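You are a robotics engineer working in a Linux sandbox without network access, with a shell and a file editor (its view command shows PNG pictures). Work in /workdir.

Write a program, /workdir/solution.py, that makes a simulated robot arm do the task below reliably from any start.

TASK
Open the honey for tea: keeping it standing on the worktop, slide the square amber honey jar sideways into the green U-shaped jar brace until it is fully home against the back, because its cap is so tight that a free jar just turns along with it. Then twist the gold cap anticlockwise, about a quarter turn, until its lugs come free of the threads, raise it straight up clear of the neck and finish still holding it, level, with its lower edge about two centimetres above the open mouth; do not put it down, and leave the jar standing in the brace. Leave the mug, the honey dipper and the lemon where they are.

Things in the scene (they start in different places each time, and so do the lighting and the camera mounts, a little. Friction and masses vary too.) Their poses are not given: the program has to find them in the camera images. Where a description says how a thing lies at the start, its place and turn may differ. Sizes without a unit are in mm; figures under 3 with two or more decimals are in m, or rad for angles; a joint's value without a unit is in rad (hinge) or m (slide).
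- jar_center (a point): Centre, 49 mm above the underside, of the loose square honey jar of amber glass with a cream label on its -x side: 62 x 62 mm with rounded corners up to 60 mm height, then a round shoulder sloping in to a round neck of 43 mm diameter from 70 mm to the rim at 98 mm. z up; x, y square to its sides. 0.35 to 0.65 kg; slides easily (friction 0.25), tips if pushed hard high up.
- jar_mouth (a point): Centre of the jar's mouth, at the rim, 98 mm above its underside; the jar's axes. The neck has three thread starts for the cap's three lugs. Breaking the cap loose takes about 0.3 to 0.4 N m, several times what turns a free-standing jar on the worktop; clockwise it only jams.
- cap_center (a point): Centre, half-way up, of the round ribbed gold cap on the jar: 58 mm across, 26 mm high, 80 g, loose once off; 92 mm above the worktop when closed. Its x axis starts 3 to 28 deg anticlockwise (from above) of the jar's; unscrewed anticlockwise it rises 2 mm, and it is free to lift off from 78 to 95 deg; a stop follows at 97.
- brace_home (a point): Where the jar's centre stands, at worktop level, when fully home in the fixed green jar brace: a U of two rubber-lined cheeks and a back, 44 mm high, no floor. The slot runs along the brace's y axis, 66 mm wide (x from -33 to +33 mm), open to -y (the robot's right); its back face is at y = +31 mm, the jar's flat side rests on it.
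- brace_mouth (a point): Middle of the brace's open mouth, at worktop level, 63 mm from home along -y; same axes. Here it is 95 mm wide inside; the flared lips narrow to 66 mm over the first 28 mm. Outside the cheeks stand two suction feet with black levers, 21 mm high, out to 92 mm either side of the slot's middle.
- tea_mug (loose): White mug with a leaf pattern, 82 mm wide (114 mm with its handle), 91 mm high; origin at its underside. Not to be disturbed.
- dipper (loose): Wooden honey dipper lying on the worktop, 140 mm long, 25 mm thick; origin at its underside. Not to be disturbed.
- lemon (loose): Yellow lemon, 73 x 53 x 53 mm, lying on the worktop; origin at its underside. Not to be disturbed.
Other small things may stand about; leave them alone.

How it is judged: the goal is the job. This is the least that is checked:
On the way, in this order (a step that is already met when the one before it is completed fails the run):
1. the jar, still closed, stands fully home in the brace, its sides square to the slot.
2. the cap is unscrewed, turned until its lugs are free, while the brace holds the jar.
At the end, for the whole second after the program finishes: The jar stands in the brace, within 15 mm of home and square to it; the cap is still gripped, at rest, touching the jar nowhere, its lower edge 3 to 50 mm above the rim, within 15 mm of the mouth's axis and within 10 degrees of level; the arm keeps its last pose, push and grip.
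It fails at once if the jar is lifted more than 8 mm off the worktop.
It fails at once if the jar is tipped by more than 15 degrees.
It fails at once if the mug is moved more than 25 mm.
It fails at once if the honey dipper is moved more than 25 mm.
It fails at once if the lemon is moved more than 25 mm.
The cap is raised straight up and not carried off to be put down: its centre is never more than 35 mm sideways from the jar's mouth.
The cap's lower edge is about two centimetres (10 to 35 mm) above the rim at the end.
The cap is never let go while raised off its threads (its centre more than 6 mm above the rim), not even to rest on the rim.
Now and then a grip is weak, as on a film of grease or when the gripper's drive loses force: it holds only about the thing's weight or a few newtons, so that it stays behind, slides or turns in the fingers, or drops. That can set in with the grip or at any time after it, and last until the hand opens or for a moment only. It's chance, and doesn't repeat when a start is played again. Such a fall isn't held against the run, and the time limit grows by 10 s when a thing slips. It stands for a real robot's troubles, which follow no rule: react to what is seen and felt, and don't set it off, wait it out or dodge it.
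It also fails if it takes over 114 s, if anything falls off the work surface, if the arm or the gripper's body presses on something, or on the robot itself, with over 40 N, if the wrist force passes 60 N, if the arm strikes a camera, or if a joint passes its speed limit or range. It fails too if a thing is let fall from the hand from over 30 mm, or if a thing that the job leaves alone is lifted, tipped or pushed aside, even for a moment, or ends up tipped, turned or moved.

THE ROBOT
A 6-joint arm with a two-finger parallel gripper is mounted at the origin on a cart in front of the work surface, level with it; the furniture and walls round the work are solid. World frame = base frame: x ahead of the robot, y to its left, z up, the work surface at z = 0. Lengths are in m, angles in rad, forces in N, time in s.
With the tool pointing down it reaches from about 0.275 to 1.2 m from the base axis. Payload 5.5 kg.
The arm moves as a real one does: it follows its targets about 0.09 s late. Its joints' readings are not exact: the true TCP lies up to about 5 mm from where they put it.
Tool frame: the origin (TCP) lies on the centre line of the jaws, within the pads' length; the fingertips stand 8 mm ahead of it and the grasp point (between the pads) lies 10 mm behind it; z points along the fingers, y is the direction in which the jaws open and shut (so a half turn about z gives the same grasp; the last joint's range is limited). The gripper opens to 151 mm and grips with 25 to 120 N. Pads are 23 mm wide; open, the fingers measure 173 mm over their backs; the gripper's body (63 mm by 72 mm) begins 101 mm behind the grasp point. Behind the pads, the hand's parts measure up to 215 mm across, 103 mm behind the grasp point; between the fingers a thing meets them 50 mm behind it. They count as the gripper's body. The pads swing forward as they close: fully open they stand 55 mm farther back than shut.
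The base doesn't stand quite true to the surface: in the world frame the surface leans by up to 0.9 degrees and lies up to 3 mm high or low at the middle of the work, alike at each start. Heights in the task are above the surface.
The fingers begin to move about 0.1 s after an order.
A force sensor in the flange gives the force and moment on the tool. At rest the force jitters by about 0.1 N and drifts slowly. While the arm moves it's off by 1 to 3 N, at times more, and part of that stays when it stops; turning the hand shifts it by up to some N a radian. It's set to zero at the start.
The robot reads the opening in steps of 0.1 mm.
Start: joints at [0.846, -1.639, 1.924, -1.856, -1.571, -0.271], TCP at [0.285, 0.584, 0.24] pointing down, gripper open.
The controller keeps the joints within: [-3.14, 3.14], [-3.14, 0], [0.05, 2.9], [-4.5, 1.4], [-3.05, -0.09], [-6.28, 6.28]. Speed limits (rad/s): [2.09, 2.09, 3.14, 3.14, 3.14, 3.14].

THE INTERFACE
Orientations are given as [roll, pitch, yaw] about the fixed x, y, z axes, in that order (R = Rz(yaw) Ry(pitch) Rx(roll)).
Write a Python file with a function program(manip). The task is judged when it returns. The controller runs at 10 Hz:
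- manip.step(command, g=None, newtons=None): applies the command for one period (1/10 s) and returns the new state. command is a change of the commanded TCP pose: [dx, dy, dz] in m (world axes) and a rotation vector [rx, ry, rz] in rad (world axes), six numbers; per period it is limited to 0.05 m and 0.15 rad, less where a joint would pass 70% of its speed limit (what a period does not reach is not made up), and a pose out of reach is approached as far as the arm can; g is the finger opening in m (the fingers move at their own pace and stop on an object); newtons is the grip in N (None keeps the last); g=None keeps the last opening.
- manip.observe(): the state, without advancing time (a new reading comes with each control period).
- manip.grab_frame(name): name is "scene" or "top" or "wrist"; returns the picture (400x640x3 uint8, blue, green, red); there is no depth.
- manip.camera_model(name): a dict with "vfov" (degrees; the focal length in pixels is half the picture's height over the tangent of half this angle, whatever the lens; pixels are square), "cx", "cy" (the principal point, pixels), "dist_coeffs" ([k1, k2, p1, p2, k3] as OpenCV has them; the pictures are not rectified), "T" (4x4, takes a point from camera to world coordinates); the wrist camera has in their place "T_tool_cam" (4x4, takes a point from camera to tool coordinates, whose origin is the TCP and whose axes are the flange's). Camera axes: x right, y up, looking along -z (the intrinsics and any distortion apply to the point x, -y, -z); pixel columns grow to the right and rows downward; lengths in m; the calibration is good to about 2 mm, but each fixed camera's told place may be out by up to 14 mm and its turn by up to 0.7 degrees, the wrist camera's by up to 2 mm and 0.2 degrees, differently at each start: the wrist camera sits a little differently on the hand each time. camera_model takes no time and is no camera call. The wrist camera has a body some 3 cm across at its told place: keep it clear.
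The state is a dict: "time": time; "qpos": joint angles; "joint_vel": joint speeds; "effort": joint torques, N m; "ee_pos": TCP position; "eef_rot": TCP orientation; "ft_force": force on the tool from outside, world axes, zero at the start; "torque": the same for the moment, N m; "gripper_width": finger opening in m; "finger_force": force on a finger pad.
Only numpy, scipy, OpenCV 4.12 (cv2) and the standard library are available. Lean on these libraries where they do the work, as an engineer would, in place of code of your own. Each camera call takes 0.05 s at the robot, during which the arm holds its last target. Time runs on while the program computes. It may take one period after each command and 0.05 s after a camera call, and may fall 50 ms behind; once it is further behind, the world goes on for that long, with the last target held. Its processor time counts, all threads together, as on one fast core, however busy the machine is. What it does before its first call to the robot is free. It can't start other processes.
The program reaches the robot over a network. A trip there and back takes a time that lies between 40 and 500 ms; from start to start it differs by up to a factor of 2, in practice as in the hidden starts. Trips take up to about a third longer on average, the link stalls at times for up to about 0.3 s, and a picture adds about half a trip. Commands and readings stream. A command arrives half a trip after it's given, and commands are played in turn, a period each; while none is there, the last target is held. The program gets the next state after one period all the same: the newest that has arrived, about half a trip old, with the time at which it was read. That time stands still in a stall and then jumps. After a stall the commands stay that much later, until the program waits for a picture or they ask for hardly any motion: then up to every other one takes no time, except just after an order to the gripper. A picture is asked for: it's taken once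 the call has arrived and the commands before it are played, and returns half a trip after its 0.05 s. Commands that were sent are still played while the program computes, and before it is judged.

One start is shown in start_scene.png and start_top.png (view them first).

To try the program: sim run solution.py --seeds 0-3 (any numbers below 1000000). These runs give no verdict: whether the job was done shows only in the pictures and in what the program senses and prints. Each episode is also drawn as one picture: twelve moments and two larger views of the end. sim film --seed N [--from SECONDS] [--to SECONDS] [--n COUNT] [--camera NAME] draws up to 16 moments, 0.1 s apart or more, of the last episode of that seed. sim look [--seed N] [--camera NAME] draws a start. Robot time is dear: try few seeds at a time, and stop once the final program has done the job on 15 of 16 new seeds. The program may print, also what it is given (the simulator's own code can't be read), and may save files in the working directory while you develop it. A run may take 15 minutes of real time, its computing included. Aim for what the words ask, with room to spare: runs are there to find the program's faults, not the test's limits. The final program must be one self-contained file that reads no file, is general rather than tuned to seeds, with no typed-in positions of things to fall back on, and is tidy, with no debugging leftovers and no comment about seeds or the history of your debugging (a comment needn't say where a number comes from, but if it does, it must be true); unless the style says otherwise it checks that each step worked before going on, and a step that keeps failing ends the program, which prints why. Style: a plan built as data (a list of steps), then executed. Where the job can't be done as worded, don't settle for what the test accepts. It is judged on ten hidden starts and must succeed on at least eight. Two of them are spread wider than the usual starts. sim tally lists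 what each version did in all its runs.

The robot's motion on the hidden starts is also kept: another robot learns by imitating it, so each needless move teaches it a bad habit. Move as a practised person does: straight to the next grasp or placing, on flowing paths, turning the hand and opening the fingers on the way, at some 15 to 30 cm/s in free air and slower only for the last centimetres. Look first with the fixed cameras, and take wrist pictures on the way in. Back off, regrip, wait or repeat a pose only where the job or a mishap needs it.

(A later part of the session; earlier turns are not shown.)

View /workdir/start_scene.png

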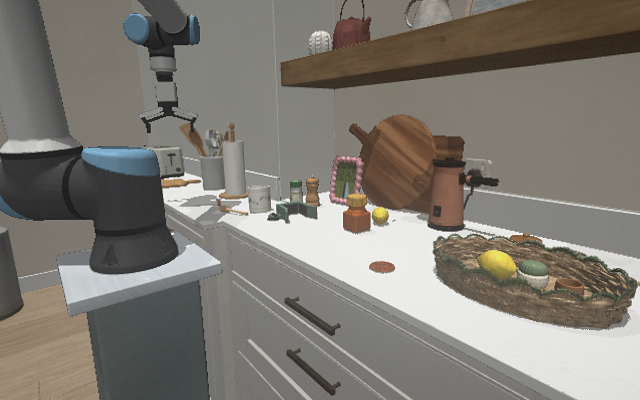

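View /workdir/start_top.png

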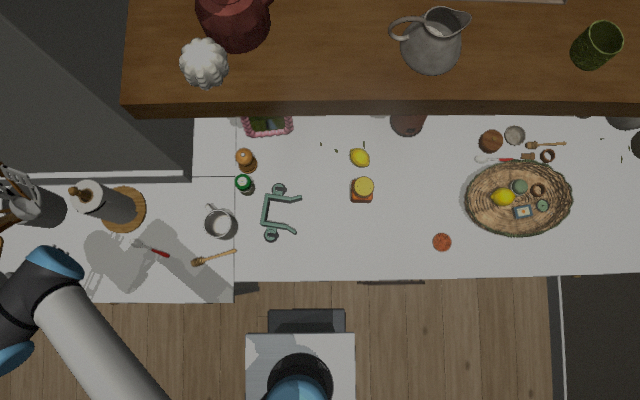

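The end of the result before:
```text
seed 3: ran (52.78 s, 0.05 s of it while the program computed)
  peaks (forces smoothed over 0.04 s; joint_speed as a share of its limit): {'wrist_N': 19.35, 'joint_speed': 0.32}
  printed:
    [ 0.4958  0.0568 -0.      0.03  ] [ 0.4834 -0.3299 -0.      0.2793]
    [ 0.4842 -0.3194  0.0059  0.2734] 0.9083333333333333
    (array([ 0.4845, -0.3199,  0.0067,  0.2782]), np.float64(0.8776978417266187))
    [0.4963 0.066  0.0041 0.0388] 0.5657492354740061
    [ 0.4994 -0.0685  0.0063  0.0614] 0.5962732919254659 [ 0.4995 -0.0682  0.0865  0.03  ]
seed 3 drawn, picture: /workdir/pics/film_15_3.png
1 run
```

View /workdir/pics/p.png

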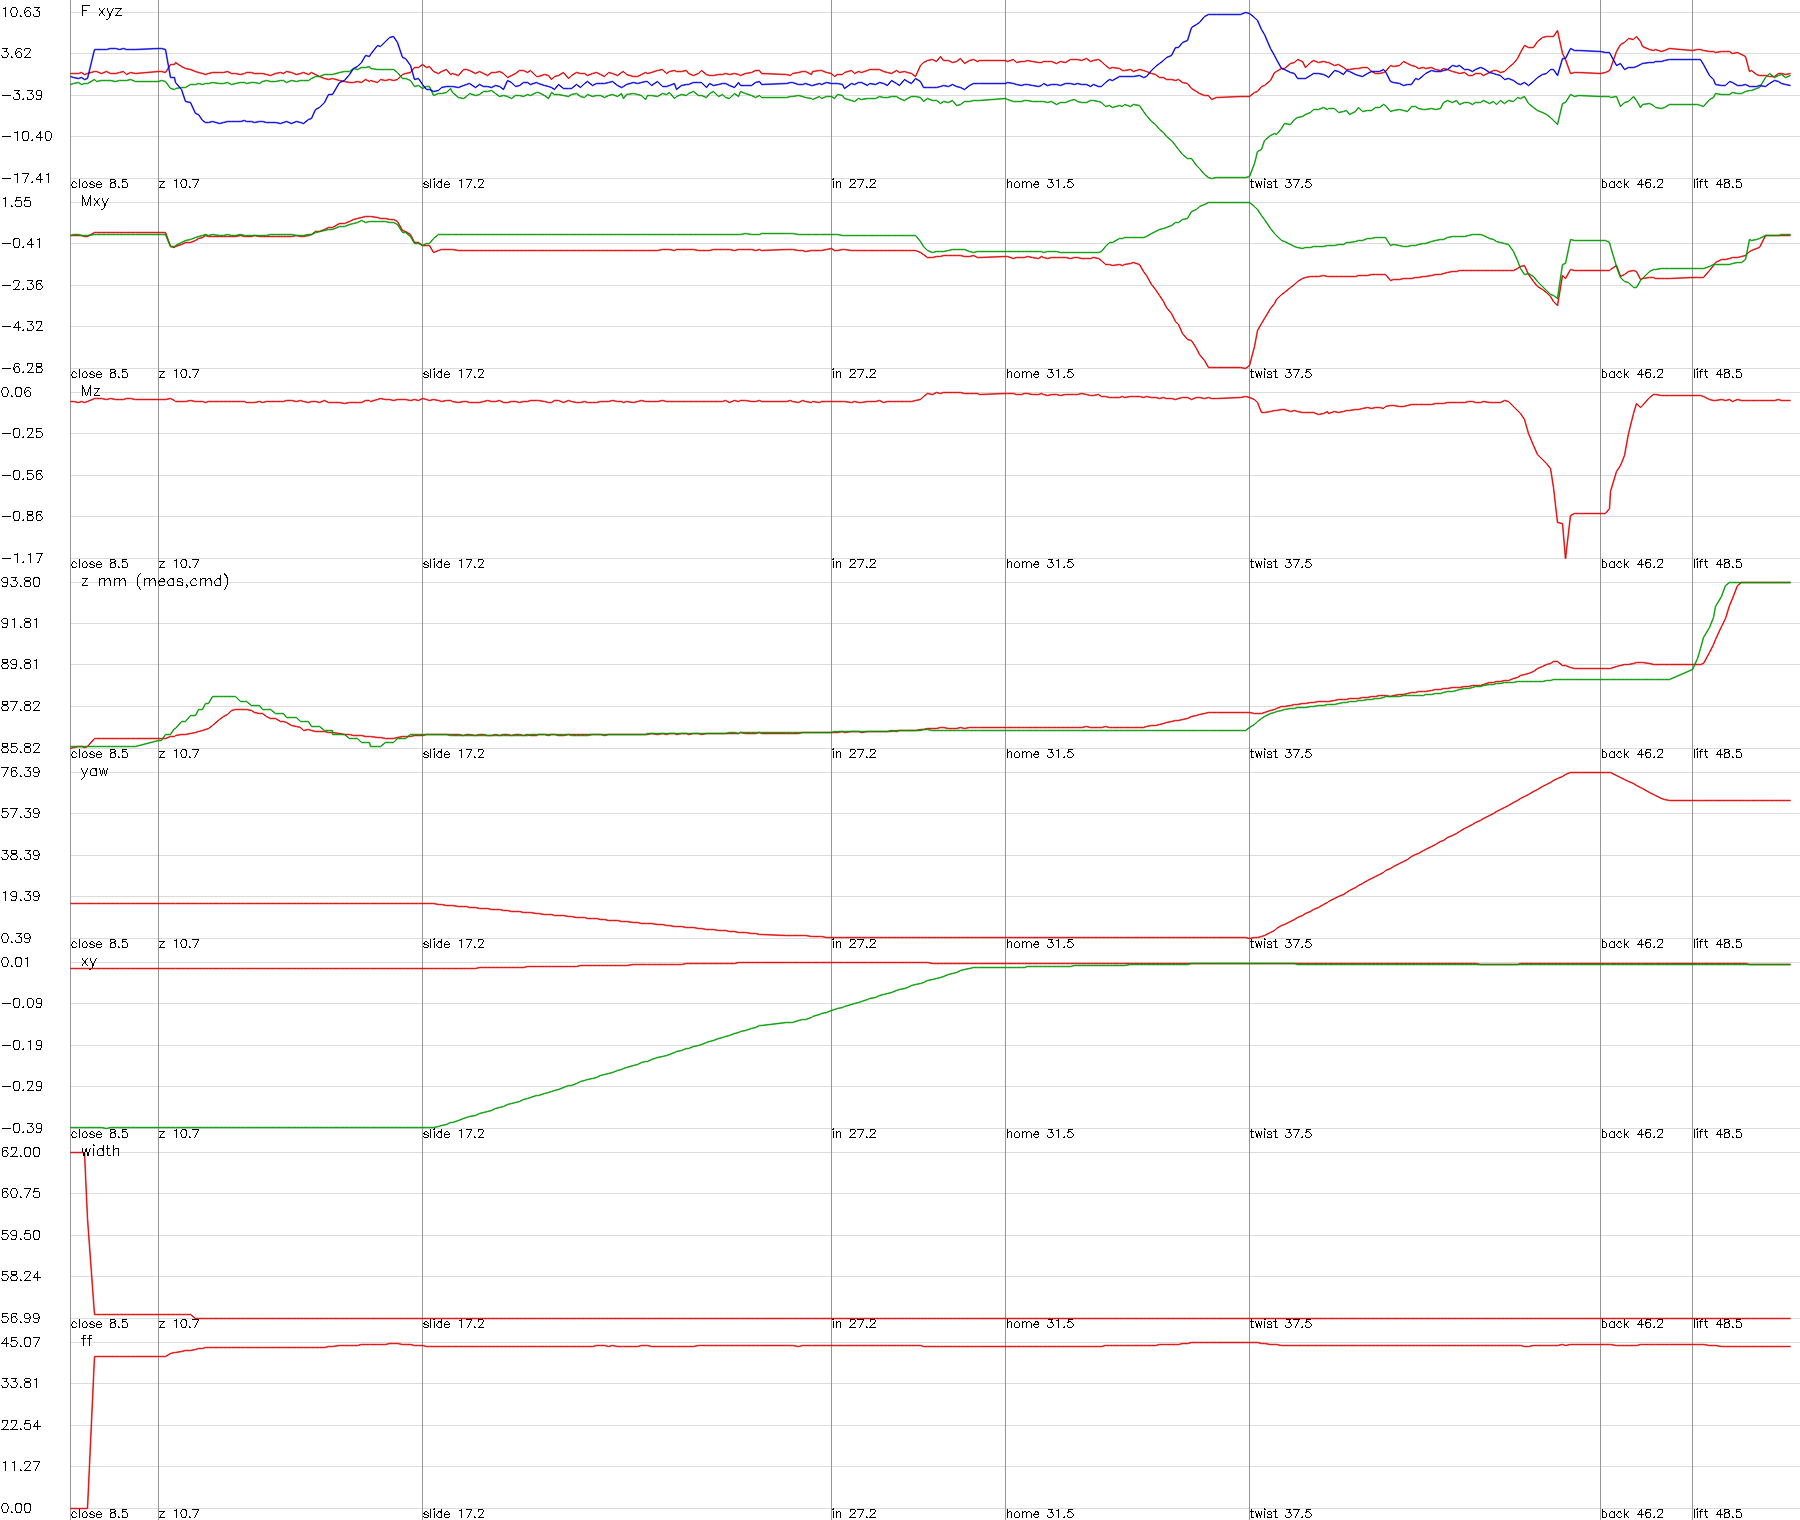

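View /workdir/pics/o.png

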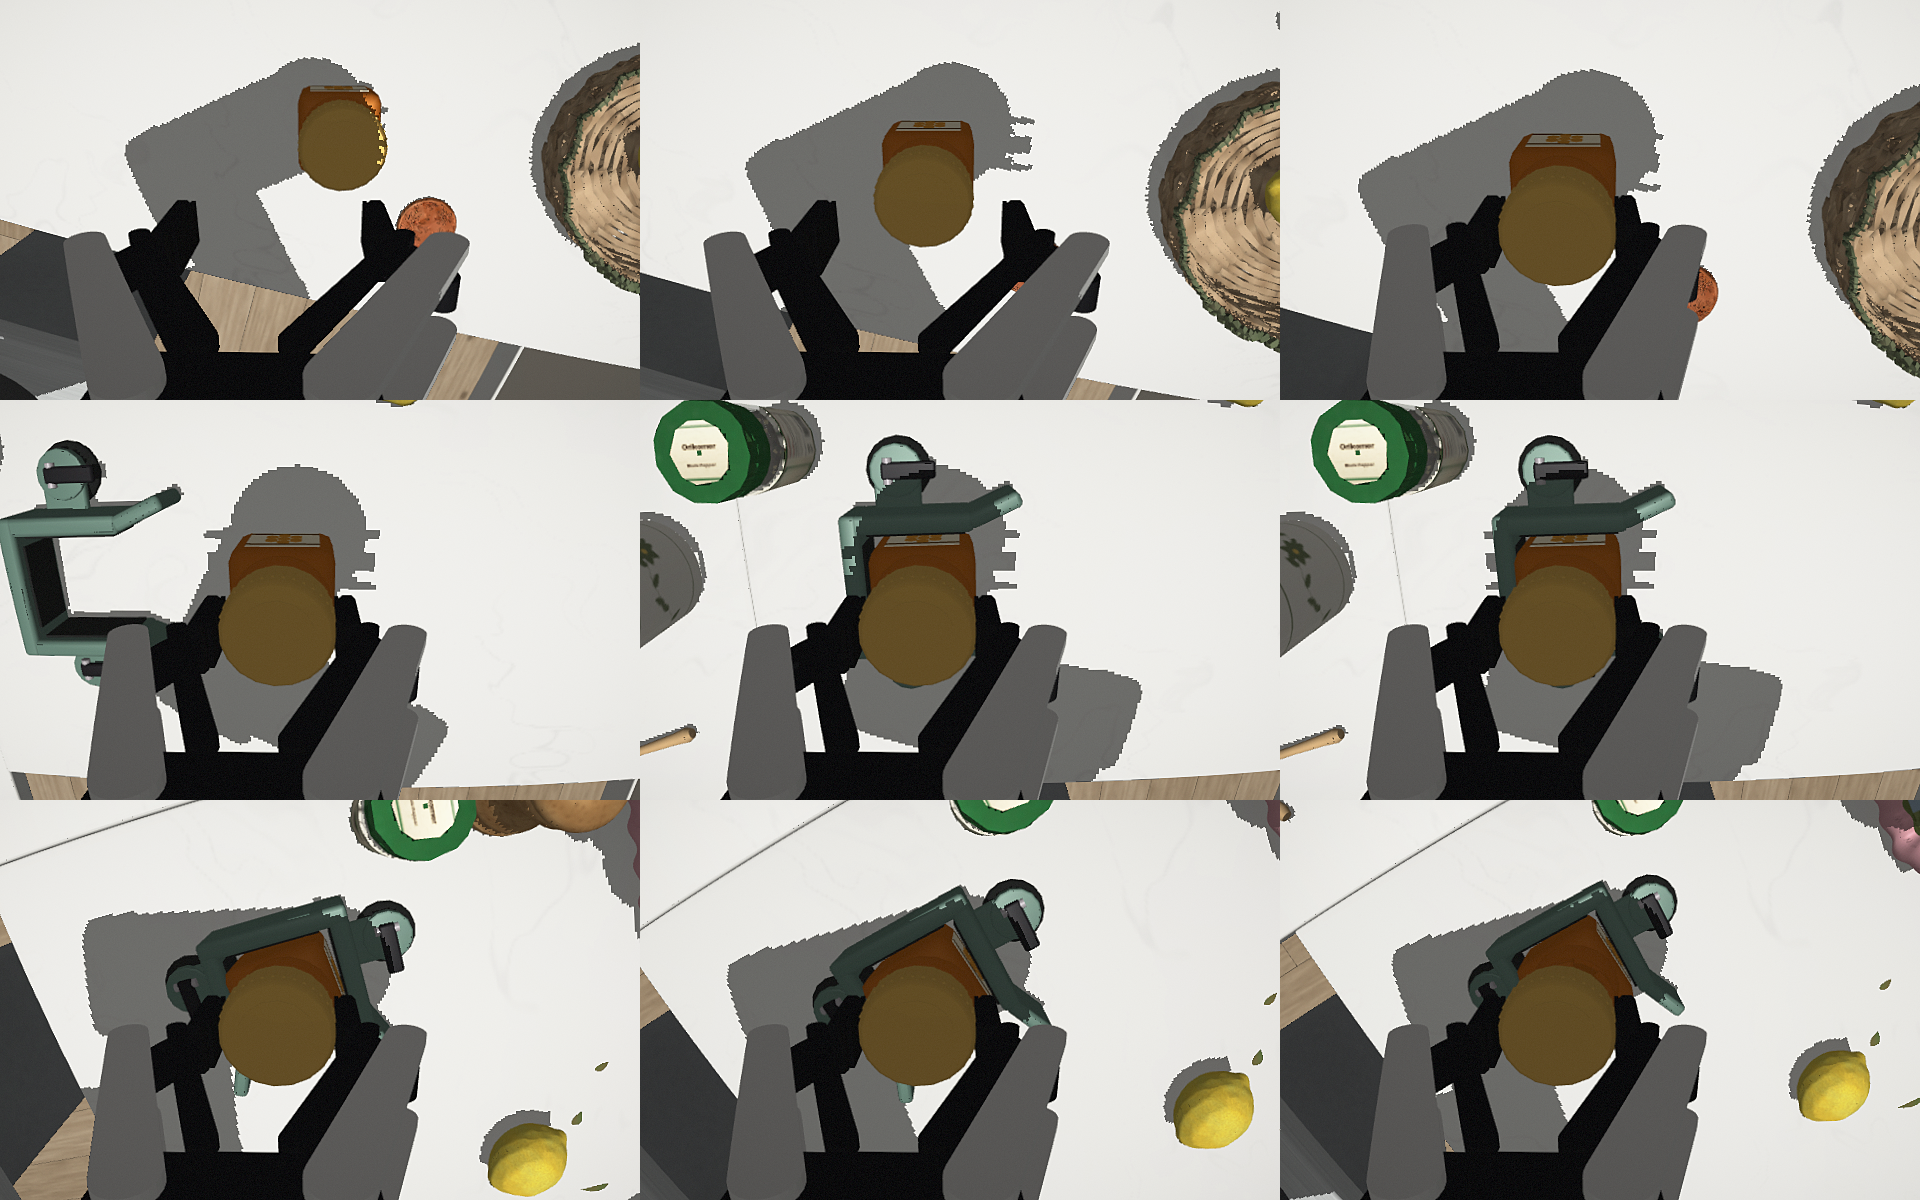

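```bash
cd /workdir; python3 -c "
import pickle,numpy as np
np.set_printoptions(precision=2,suppress=True,linewidth=200,floatmode='fixed')
o,l=pickle.load(open('data/x0.pkl','rb'))
for i,(t,c,s) in enumerate(l):
  if (t in('twist','back','lift') and not 39.2<s['time']<43.5 and s['time']<50.5) or (t=='home' and i%2==0) or t=='close': print(t,'%.2f'%s['time'],c[:3]*1e3,'%.1f'%np.degrees(c[3]),(s['ee_pos']-c[:3])*1e3,np.degrees(s['eef_rot'][1:]),s['ft_force'],s['torque'],'%.1f %.1f'%(s['gripper_width']*1e3,s['finger_force']))
"
```

View /workdir/pics/film_15_3.png

```text
close 8.47 [ 484.17 -319.41   85.88] 16.0 [-0.02  0.03 -0.05] [ 0.00 16.00] [ 0.28 -1.69 -0.19] [-0.05 -0.01 -0.01] 85.0 0.0
close 8.57 [ 484.17 -319.41   85.88] 16.0 [-0.01  0.00 -0.02] [ 0.00 16.00] [ 0.21 -1.52 -0.47] [-0.05 -0.00 -0.01] 85.0 0.0
close 8.68 [ 484.17 -319.41   85.88] 16.0 [ 0.02 -0.00  0.01] [-0.00 16.00] [ 0.31 -1.33 -0.53] [-0.05 -0.00 -0.01] 85.0 0.0
close 8.75 [ 484.17 -319.41   85.88] 16.0 [ 0.01  0.01 -0.01] [ 0.00 16.01] [ 0.42 -1.54 -0.38] [-0.05 -0.01 -0.01] 85.0 0.0
close 8.82 [ 484.17 -319.41   85.88] 16.0 [ 0.01 -0.01 -0.01] [ 0.00 16.00] [ 0.12 -1.48 -0.73] [-0.06 -0.01 -0.02] 74.7 0.0
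close 8.92 [ 484.17 -319.41   85.88] 16.0 [ 0.00  0.00 -0.00] [ 0.00 16.00] [ 0.28 -1.45 -0.59] [-0.06 -0.01 -0.01] 60.0 0.0
close 9.07 [ 484.17 -319.41   85.88] 16.0 [ 0.28 -0.30  0.39] [-0.02 16.00] [ 0.53 -0.74  4.22] [0.10 0.03 0.01] 57.1 41.2
close 9.12 [ 484.17 -319.41   85.88] 16.0 [ 0.29 -0.33  0.40] [-0.02 16.00] [ 0.55 -1.05  4.27] [0.09 0.03 0.01] 57.1 41.2
close 9.25 [ 484.17 -319.41   85.88] 16.0 [ 0.29 -0.33  0.41] [-0.02 16.00] [ 0.29 -0.93  4.34] [0.10 0.02 0.01] 57.1 41.2
close 9.38 [ 484.17 -319.41   85.88] 16.0 [ 0.29 -0.34  0.41] [-0.02 16.00] [ 0.62 -0.99  4.26] [0.09 0.03 0.01] 57.1 41.2
close 9.48 [ 484.17 -319.41   85.88] 16.0 [ 0.28 -0.30  0.38] [-0.02 16.01] [ 0.31 -0.95  4.55] [0.10 0.03 0.01] 57.1 41.2
close 9.59 [ 484.17 -319.41   85.88] 16.0 [ 0.29 -0.31  0.39] [-0.02 16.01] [ 0.31 -1.08  4.54] [0.10 0.02 0.00] 57.1 41.2
close 9.69 [ 484.17 -319.41   85.88] 16.0 [ 0.27 -0.32  0.39] [-0.02 16.00] [ 0.49 -0.85  4.23] [0.10 0.02 0.01] 57.1 41.2
close 9.79 [ 484.17 -319.41   85.88] 16.0 [ 0.29 -0.33  0.40] [-0.02 16.01] [ 0.51 -0.89  4.41] [0.09 0.03 0.01] 57.1 41.2
close 9.86 [ 484.17 -319.41   85.88] 16.0 [ 0.29 -0.32  0.40] [-0.02 16.01] [ 0.15 -0.92  4.36] [0.09 0.02 0.01] 57.1 41.2
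close 9.97 [ 484.17 -319.41   85.88] 16.0 [ 0.28 -0.32  0.39] [-0.02 16.01] [ 0.41 -0.77  4.26] [0.10 0.02 0.01] 57.1 41.2
close 10.08 [ 484.17 -319.41   85.88] 16.0 [ 0.29 -0.32  0.41] [-0.02 16.01] [ 0.30 -1.05  4.24] [0.10 0.03 0.00] 57.1 41.2
home 31.58 [496.56  62.79  86.68] 0.4 [ 0.25 -0.64  0.13] [-0.02  0.42] [ 2.35 -4.18 -1.35] [-1.03 -0.79  0.05] 57.0 44.0
home 31.79 [496.55  63.19  86.68] 0.4 [ 0.24 -0.86  0.12] [-0.02  0.42] [ 2.12 -4.41 -1.62] [-1.06 -0.78  0.04] 57.0 44.0
home 32.01 [496.53  63.59  86.68] 0.4 [ 0.25 -0.86  0.14] [-0.02  0.42] [ 2.32 -4.27 -1.54] [-1.07 -0.79  0.05] 57.0 44.0
home 32.21 [496.52  63.99  86.68] 0.4 [ 0.26 -0.88  0.14] [-0.02  0.42] [ 2.31 -4.43 -1.70] [-1.08 -0.79  0.05] 57.0 44.0
home 32.42 [496.50  64.39  86.68] 0.4 [ 0.26 -0.82  0.15] [-0.02  0.42] [ 2.18 -4.47 -1.75] [-1.04 -0.80  0.05] 57.0 44.0
home 32.56 [496.49  64.79  86.68] 0.4 [ 0.25 -1.00  0.11] [-0.02  0.42] [ 2.23 -4.67 -1.73] [-1.09 -0.79  0.04] 57.0 44.0
home 32.80 [496.47  65.19  86.68] 0.4 [ 0.27 -0.90  0.15] [-0.02  0.42] [ 1.93 -4.91 -1.53] [-1.09 -0.81  0.04] 57.0 44.0
home 33.02 [496.46  65.59  86.68] 0.4 [ 0.26 -0.89  0.15] [-0.02  0.42] [ 2.10 -4.62 -1.50] [-1.09 -0.83  0.04] 57.0 44.0
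home 33.23 [496.44  65.99  86.68] 0.4 [ 0.27 -0.85  0.14] [-0.02  0.42] [ 2.58 -4.14 -1.68] [-1.08 -0.83  0.04] 57.0 44.0
home 33.40 [496.42  66.39  86.68] 0.4 [ 0.26 -0.93  0.13] [-0.02  0.42] [ 2.40 -4.61 -1.66] [-1.11 -0.84  0.05] 57.0 44.0
home 33.62 [496.41  66.79  86.68] 0.4 [ 0.27 -0.89  0.14] [-0.02  0.42] [ 2.24 -4.37 -1.87] [-1.10 -0.82  0.04] 57.0 44.0
home 33.83 [496.39  67.19  86.68] 0.4 [ 0.28 -0.86  0.14] [-0.03  0.42] [ 2.69 -4.42 -1.93] [-1.10 -0.84  0.04] 57.0 44.0
home 34.00 [496.38  67.59  86.68] 0.4 [ 0.26 -1.00  0.16] [-0.02  0.42] [ 1.67 -5.24 -1.24] [-1.41 -0.57  0.03] 57.0 44.0
home 34.16 [496.36  67.99  86.68] 0.4 [ 0.22 -1.11  0.15] [-0.02  0.42] [ 1.33 -5.42 -0.88] [-1.45 -0.35  0.02] 57.0 44.1
home 34.41 [496.35  68.39  86.68] 0.4 [ 0.19 -1.07  0.13] [-0.01  0.42] [ 0.75 -5.27 -0.30] [-1.43 -0.17  0.03] 57.0 44.1
home 34.61 [496.33  68.79  86.68] 0.4 [ 0.20 -1.06  0.13] [-0.02  0.42] [ 0.93 -5.35 -0.25] [-1.36 -0.12  0.03] 57.0 44.1
home 34.83 [496.32  69.19  86.68] 0.4 [ 0.20 -1.01  0.15] [-0.01  0.42] [ 0.90 -5.23 -0.13] [-1.41 -0.11  0.03] 57.0 44.1
home 35.01 [496.30  69.59  86.68] 0.4 [ 0.20 -1.16  0.16] [-0.02  0.42] [ 0.65 -6.81 -0.28] [-1.94 -0.08  0.03] 57.0 44.1
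home 35.23 [496.28  69.98  86.68] 0.4 [ 0.27 -1.26  0.23] [-0.02  0.41] [ 0.16 -8.37  1.50] [-2.56  0.14  0.02] 57.0 44.2
home 35.42 [496.27  70.38  86.68] 0.4 [ 0.34 -1.39  0.33] [-0.03  0.41] [-0.43 -9.65  2.46] [-3.13  0.29  0.02] 57.0 44.3
home 35.62 [496.25  70.78  86.68] 0.4 [ 0.41 -1.55  0.41] [-0.04  0.41] [ -0.85 -11.04   3.21] [-3.70  0.43  0.02] 57.0 44.4
home 35.79 [496.24  71.18  86.68] 0.4 [ 0.43 -1.72  0.45] [-0.04  0.41] [ -0.83 -12.61   4.67] [-4.22  0.59  0.01] 57.0 44.5
home 36.01 [496.22  71.58  86.68] 0.4 [ 0.52 -1.85  0.55] [-0.05  0.40] [ -1.53 -14.16   5.80] [-4.94  0.79  0.02] 57.0 44.6
home 36.23 [496.21  71.98  86.68] 0.4 [ 0.63 -1.91  0.69] [-0.06  0.40] [ -2.74 -15.34   8.54] [-5.36  1.19  0.02] 57.0 44.9
home 36.42 [496.21  71.98  86.68] 0.4 [ 0.70 -1.68  0.78] [-0.06  0.40] [ -3.53 -16.76   9.90] [-5.94  1.42  0.02] 57.0 45.0
home 36.62 [496.21  71.98  86.68] 0.4 [ 0.74 -1.48  0.85] [-0.07  0.40] [ -4.08 -17.41  10.28] [-6.27  1.55  0.01] 57.0 45.1
home 37.33 [496.22  71.58  86.68] 0.4 [ 0.70 -1.09  0.84] [-0.07  0.39] [ -3.71 -17.34  10.27] [-6.28  1.54  0.02] 57.0 45.1
twist 37.54 [496.18  71.05  86.83] 1.4 [ 0.77 -0.61  0.70] [-0.07  0.39] [ -3.56 -17.12  10.32] [-6.15  1.52  0.02] 57.0 45.1
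twist 37.66 [496.11  70.93  86.97] 2.4 [ 0.81 -0.66  0.51] [-0.07  0.40] [ -2.96 -14.94   9.70] [-5.25  1.34  0.00] 57.0 45.0
twist 37.75 [496.06  70.82  87.11] 3.4 [ 0.87 -0.71  0.35] [-0.07  0.42] [ -2.76 -12.98   9.25] [-4.52  1.20 -0.02] 57.0 44.9
twist 37.85 [496.01  70.74  87.24] 4.4 [ 0.84 -0.68  0.24] [-0.06  1.05] [ -1.99 -12.53   7.68] [-4.18  0.92 -0.09] 57.0 44.8
twist 37.91 [495.96  70.65  87.36] 5.4 [ 0.82 -0.61  0.16] [-0.06  1.60] [ -1.71 -11.14   6.79] [-3.95  0.74 -0.09] 57.0 44.7
twist 38.06 [495.92  70.59  87.46] 6.4 [ 0.71 -0.59  0.17] [-0.05  3.08] [ -0.89 -10.26   4.49] [-3.47  0.28 -0.08] 57.0 44.5
twist 38.15 [495.89  70.53  87.54] 7.4 [ 0.65 -0.55  0.15] [-0.04  4.00] [ 0.35 -9.88  3.24] [-3.23  0.05 -0.08] 57.0 44.4
twist 38.22 [495.86  70.47  87.60] 8.4 [ 0.61 -0.51  0.13] [-0.04  4.67] [  0.62 -10.06   2.53] [-3.07 -0.06 -0.08] 57.0 44.3
twist 38.34 [495.85  70.42  87.65] 9.4 [ 0.52 -0.48  0.15] [-0.03  5.91] [ 1.09 -8.96  1.02] [-2.80 -0.26 -0.07] 57.0 44.2
twist 38.41 [495.83  70.37  87.68] 10.4 [ 0.51 -0.44  0.16] [-0.03  6.47] [ 1.16 -8.25  0.96] [-2.71 -0.34 -0.07] 57.0 44.2
twist 38.55 [495.82  70.33  87.71] 11.4 [ 0.43 -0.42  0.16] [-0.03  7.84] [ 1.99 -8.40  0.44] [-2.49 -0.47 -0.08] 57.0 44.1
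twist 38.65 [495.81  70.29  87.74] 12.4 [ 0.40 -0.41  0.16] [-0.02  8.84] [ 2.15 -7.56  0.18] [-2.32 -0.57 -0.07] 57.0 44.1
twist 38.73 [495.81  70.26  87.76] 13.4 [ 0.40 -0.38  0.17] [-0.03  9.59] [ 2.62 -7.20 -0.59] [-2.22 -0.61 -0.08] 57.0 44.1
twist 38.86 [495.81  70.23  87.78] 14.4 [ 0.37 -0.38  0.19] [-0.03 10.92] [ 2.21 -6.97 -0.55] [-2.08 -0.62 -0.09] 57.0 44.1
twist 38.93 [495.81  70.21  87.79] 15.4 [ 0.35 -0.37  0.18] [-0.02 11.67] [ 1.29 -6.60 -0.62] [-2.03 -0.58 -0.09] 57.0 44.1
twist 39.05 [495.79  70.18  87.81] 16.4 [ 0.36 -0.36  0.20] [-0.02 12.59] [ 2.11 -6.27 -0.03] [-1.98 -0.57 -0.09] 57.0 44.1
twist 39.13 [495.79  70.16  87.83] 17.4 [ 0.35 -0.37  0.18] [-0.02 13.35] [ 2.48 -5.86  0.27] [-1.95 -0.57 -0.09] 57.0 44.1
twist 43.55 [495.15  69.68  88.90] 61.4 [ 0.33 -0.39  0.07] [ 0.02 57.51] [ 0.69 -4.42  0.25] [-1.70 -0.24 -0.02] 57.0 44.1
twist 43.63 [495.13  69.68  88.92] 62.4 [ 0.33 -0.40  0.08] [ 0.03 58.34] [ 0.83 -5.04 -0.00] [-1.70 -0.30 -0.01] 57.0 44.1
twist 43.73 [495.11  69.67  88.94] 63.4 [ 0.34 -0.38  0.10] [ 0.02 59.26] [ 0.39 -4.32 -0.10] [-1.70 -0.36 -0.01] 57.0 44.1
twist 43.83 [495.09  69.67  88.96] 64.4 [ 0.33 -0.38  0.10] [ 0.03 60.34] [ 0.52 -4.77 -0.72] [-1.70 -0.41  0.00] 57.0 44.1
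twist 43.92 [495.07  69.67  88.98] 65.4 [ 0.34 -0.38  0.11] [ 0.03 61.26] [ 1.28 -4.34 -0.55] [-1.70 -0.46 -0.01] 57.0 44.1
twist 44.05 [495.06  69.67  88.99] 66.4 [ 0.38 -0.39  0.16] [ 0.02 62.51] [ 2.00 -4.44 -0.93] [-1.66 -0.80 -0.04] 57.0 44.1
twist 44.14 [495.06  69.67  89.00] 67.4 [ 0.46 -0.38  0.21] [ 0.02 63.43] [ 2.84 -3.87 -1.41] [-1.58 -1.20 -0.07] 57.0 44.0
twist 44.23 [495.06  69.67  89.01] 68.4 [ 0.56 -0.41  0.28] [ 0.01 64.34] [ 3.77 -3.93 -1.56] [-1.50 -1.61 -0.10] 57.0 44.0
twist 44.33 [495.07  69.68  89.01] 69.4 [ 0.62 -0.38  0.36] [ 0.01 65.26] [ 4.97 -3.61 -1.36] [-1.47 -1.87 -0.15] 57.0 44.0
twist 44.42 [495.10  69.69  89.01] 70.4 [ 0.61 -0.46  0.38] [ 0.01 66.17] [ 4.61 -4.90 -1.85] [-1.88 -1.81 -0.25] 57.0 44.0
twist 44.53 [495.12  69.68  89.01] 71.4 [ 0.67 -0.55  0.47] [ 0.02 67.33] [ 4.71 -5.57 -1.03] [-2.20 -1.97 -0.33] 57.0 44.0
twist 44.65 [495.14  69.67  89.02] 72.4 [ 0.84 -0.64  0.62] [ 0.03 68.49] [ 5.62 -6.01 -0.43] [-2.42 -2.22 -0.40] 57.0 44.1
twist 44.76 [495.17  69.65  89.04] 73.4 [ 0.93 -0.64  0.69] [ 0.03 69.58] [ 6.35 -6.39  0.08] [-2.58 -2.46 -0.44] 57.0 44.1
twist 44.86 [495.21  69.63  89.06] 74.4 [ 1.04 -0.68  0.76] [ 0.03 70.58] [ 6.46 -6.62  0.33] [-2.73 -2.64 -0.47] 57.0 44.2
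twist 44.96 [495.25  69.61  89.09] 75.4 [ 1.13 -0.73  0.82] [ 0.04 71.57] [ 6.44 -7.24  1.00] [-2.89 -2.81 -0.51] 57.0 44.2
twist 45.04 [495.29  69.58  89.12] 76.4 [ 1.17 -0.76  0.84] [ 0.04 72.40] [ 6.45 -7.64  0.87] [-3.15 -2.87 -0.65] 57.0 44.2
twist 45.14 [495.29  69.58  89.12] 76.4 [ 1.23 -0.86  0.88] [ 0.05 73.39] [ 7.51 -8.36 -0.01] [-3.34 -2.98 -0.91] 57.0 44.1
twist 45.25 [495.29  69.58  89.12] 76.4 [ 0.90 -0.57  0.68] [ 0.03 74.48] [ 3.68 -4.87  2.86] [-1.92 -1.40 -0.92] 57.0 44.3
twist 45.34 [495.29  69.58  89.12] 76.4 [ 0.91 -0.59  0.69] [ 0.03 75.39] [ 2.64 -4.69  2.79] [-2.06 -1.35 -1.17] 57.0 44.2
twist 45.45 [495.29  69.58  89.12] 76.4 [ 0.63 -0.49  0.56] [ 0.03 76.23] [ 0.16 -3.25  4.49] [-1.65 -0.20 -0.86] 57.0 44.4
twist 45.55 [495.29  69.58  89.12] 76.4 [ 0.62 -0.50  0.55] [ 0.04 76.37] [ 0.40 -3.70  4.07] [-1.70 -0.26 -0.84] 57.0 44.3
twist 45.66 [495.29  69.58  89.12] 76.4 [ 0.60 -0.50  0.53] [ 0.04 76.39] [ 0.35 -3.54  4.13] [-1.70 -0.26 -0.84] 57.0 44.3
back 46.20 [495.29  69.58  89.12] 75.4 [ 0.61 -0.51  0.54] [ 0.04 76.39] [ 0.28 -3.60  4.00] [-1.69 -0.26 -0.84] 57.0 44.3
back 46.31 [495.29  69.58  89.12] 74.4 [ 0.61 -0.50  0.54] [ 0.04 76.39] [ 0.41 -3.60  3.80] [-1.69 -0.27 -0.84] 57.0 44.3
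back 46.41 [495.29  69.58  89.12] 73.4 [ 0.63 -0.50  0.55] [ 0.04 76.32] [ 0.68 -3.62  3.79] [-1.68 -0.36 -0.81] 57.0 44.3
back 46.45 [495.29  69.58  89.12] 72.4 [ 0.64 -0.50  0.54] [ 0.04 76.08] [ 1.17 -3.89  3.50] [-1.63 -0.56 -0.68] 57.0 44.3
back 46.60 [495.29  69.58  89.12] 71.4 [ 0.81 -0.46  0.61] [ 0.02 74.71] [ 3.88 -3.56  1.57] [-1.46 -1.50 -0.53] 57.0 44.2
back 46.69 [495.29  69.58  89.12] 70.4 [ 0.90 -0.49  0.66] [ 0.02 73.83] [ 5.18 -5.33  1.92] [-1.96 -2.03 -0.49] 57.0 44.2
back 46.80 [495.29  69.58  89.12] 69.4 [ 1.01 -0.56  0.73] [ 0.02 73.07] [ 5.41 -4.63  0.88] [-1.87 -2.20 -0.41] 57.0 44.2
back 46.89 [495.29  69.58  89.12] 68.4 [ 1.03 -0.53  0.73] [ 0.02 72.22] [ 6.18 -4.50  1.33] [-1.72 -2.26 -0.24] 57.0 44.2
back 47.00 [495.29  69.58  89.12] 67.4 [ 1.09 -0.53  0.77] [ 0.01 71.14] [ 6.03 -3.70  1.30] [-1.69 -2.46 -0.10] 57.0 44.2
back 47.08 [495.29  69.58  89.12] 66.4 [ 1.14 -0.54  0.80] [ 0.01 70.40] [ 6.45 -4.24  1.37] [-1.71 -2.48 -0.02] 57.0 44.2
back 47.19 [495.29  69.58  89.12] 65.4 [ 1.13 -0.57  0.82] [ 0.01 69.23] [ 5.72 -5.41  1.74] [-2.09 -2.15 -0.05] 57.0 44.3
back 47.24 [495.29  69.58  89.12] 64.4 [ 1.10 -0.59  0.80] [ 0.02 68.73] [ 4.75 -4.99  1.90] [-2.05 -2.03 -0.04] 57.0 44.3
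back 47.41 [495.29  69.58  89.12] 63.4 [ 1.00 -0.57  0.76] [ 0.02 67.07] [ 4.25 -4.84  2.10] [-2.00 -1.72  0.02] 57.0 44.3
back 47.50 [495.29  69.58  89.12] 63.4 [ 0.96 -0.57  0.72] [ 0.01 66.21] [ 4.09 -5.16  2.03] [-2.03 -1.63  0.04] 57.0 44.3
back 47.56 [495.29  69.58  89.12] 63.4 [ 0.95 -0.58  0.71] [ 0.01 65.64] [ 4.24 -5.49  2.25] [-2.03 -1.63  0.04] 57.0 44.3
back 47.69 [495.29  69.58  89.12] 63.4 [ 0.94 -0.57  0.72] [ 0.01 64.32] [ 3.95 -5.65  2.31] [-2.04 -1.61  0.04] 57.0 44.3
back 47.78 [495.29  69.58  89.12] 63.4 [ 0.94 -0.57  0.71] [ 0.01 63.60] [ 4.14 -5.54  2.52] [-2.04 -1.60  0.04] 57.0 44.3
back 47.89 [495.29  69.58  89.12] 63.4 [ 0.95 -0.59  0.72] [ 0.01 63.43] [ 4.39 -5.04  2.56] [-2.04 -1.60  0.04] 57.0 44.3
lift 48.46 [495.29  69.58  89.62] 63.4 [ 0.94 -0.57  0.21] [ 0.01 63.41] [ 4.09 -4.96  2.58] [-2.03 -1.60  0.04] 57.0 44.3
lift 48.58 [495.29  69.58  90.12] 63.4 [ 0.96 -0.58 -0.26] [ 0.01 63.41] [ 4.30 -4.94  2.55] [-2.03 -1.59  0.04] 57.0 44.3
lift 48.66 [495.29  69.58  90.62] 63.4 [ 0.94 -0.57 -0.79] [ 0.01 63.41] [ 4.32 -5.21  2.61] [-2.03 -1.60  0.04] 57.0 44.3
lift 48.73 [495.29  69.58  91.12] 63.4 [ 0.92 -0.57 -1.24] [ 0.01 63.41] [ 4.08 -5.34  1.84] [-2.01 -1.60  0.03] 57.0 44.3
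lift 48.88 [495.29  69.58  91.62] 63.4 [ 0.72 -0.47 -1.21] [ 0.01 63.41] [ 3.88 -4.07 -0.05] [-1.70 -1.47  0.00] 57.0 44.1
lift 48.98 [495.29  69.58  92.12] 63.4 [ 0.60 -0.43 -1.32] [ 0.01 63.42] [ 4.05 -3.87 -0.74] [-1.44 -1.42  0.00] 57.0 44.0
lift 49.04 [495.29  69.58  92.62] 63.4 [ 0.55 -0.36 -1.60] [ 0.01 63.42] [ 3.85 -3.18 -1.62] [-1.31 -1.39 -0.00] 57.0 44.0
lift 49.18 [495.29  69.58  93.12] 63.4 [ 0.45 -0.32 -1.47] [ 0.01 63.42] [ 3.91 -3.23 -1.83] [-1.17 -1.40  0.00] 57.0 44.0
lift 49.27 [495.29  69.58  93.62] 63.4 [ 0.45 -0.28 -1.56] [ 0.00 63.42] [ 4.01 -3.33 -1.86] [-1.15 -1.41 -0.00] 57.0 44.0
lift 49.38 [495.29  69.58  94.12] 63.4 [ 0.46 -0.30 -1.46] [ 0.01 63.42] [ 4.03 -3.30 -1.17] [-1.11 -1.40  0.00] 57.0 44.0
lift 49.46 [495.29  69.58  95.22] 63.4 [ 0.45 -0.29 -2.19] [ 0.00 63.42] [ 3.65 -2.90 -1.21] [-1.09 -1.37 -0.01] 57.0 44.0
lift 49.58 [495.29  69.58  98.16] 63.4 [ 0.42 -0.26 -4.53] [ 0.00 63.42] [ 3.85 -3.20 -1.82] [-1.06 -1.32  0.01] 57.0 43.9
lift 49.67 [495.29  69.58 102.42] 63.4 [ 0.43 -0.28 -8.36] [ 0.00 63.42] [ 3.39 -3.20 -1.81] [-1.03 -1.29 -0.00] 57.0 43.9
lift 49.77 [495.29  69.58 107.46] 63.4 [  0.37  -0.26 -12.60] [ 0.01 63.42] [ 3.19 -2.72 -1.66] [-0.98 -1.15  0.00] 57.0 44.0
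lift 49.87 [495.29  69.58 112.78] 63.4 [  0.11  -0.19 -16.34] [ 0.01 63.42] [ 0.51 -2.61 -2.01] [-0.78 -0.21 -0.00] 57.0 44.0
lift 49.91 [495.29  69.58 117.82] 63.4 [ -0.01  -0.15 -20.26] [ 0.02 63.42] [ 0.75 -2.67 -2.01] [-0.75 -0.25 -0.00] 57.0 44.0
lift 50.05 [495.29  69.58 122.08] 63.4 [  0.01  -0.13 -18.69] [ 0.01 63.42] [ 0.06 -2.22 -2.03] [-0.65 -0.20 -0.00] 57.0 44.0
lift 50.11 [495.29  69.58 125.02] 63.4 [  0.05  -0.14 -18.96] [ 0.01 63.42] [-0.09 -2.10 -1.70] [-0.59 -0.18  0.00] 57.0 44.0
lift 50.27 [495.29  69.58 126.12] 63.4 [ -0.05   0.01 -12.11] [ 0.00 63.42] [-0.15 -0.44 -1.89] [-0.03 -0.01 -0.00] 57.0 44.0
lift 50.37 [495.29  69.58 126.12] 63.4 [-0.02 -0.00 -7.67] [ 0.00 63.42] [-0.26  0.28 -1.39] [-0.02 -0.01 -0.00] 57.0 44.0
lift 50.48 [495.29  69.58 126.12] 63.4 [ 0.03 -0.01 -3.39] [ 0.00 63.43] [-0.25 -0.36 -0.95] [-0.03 -0.01 -0.00] 57.0 44.0
```

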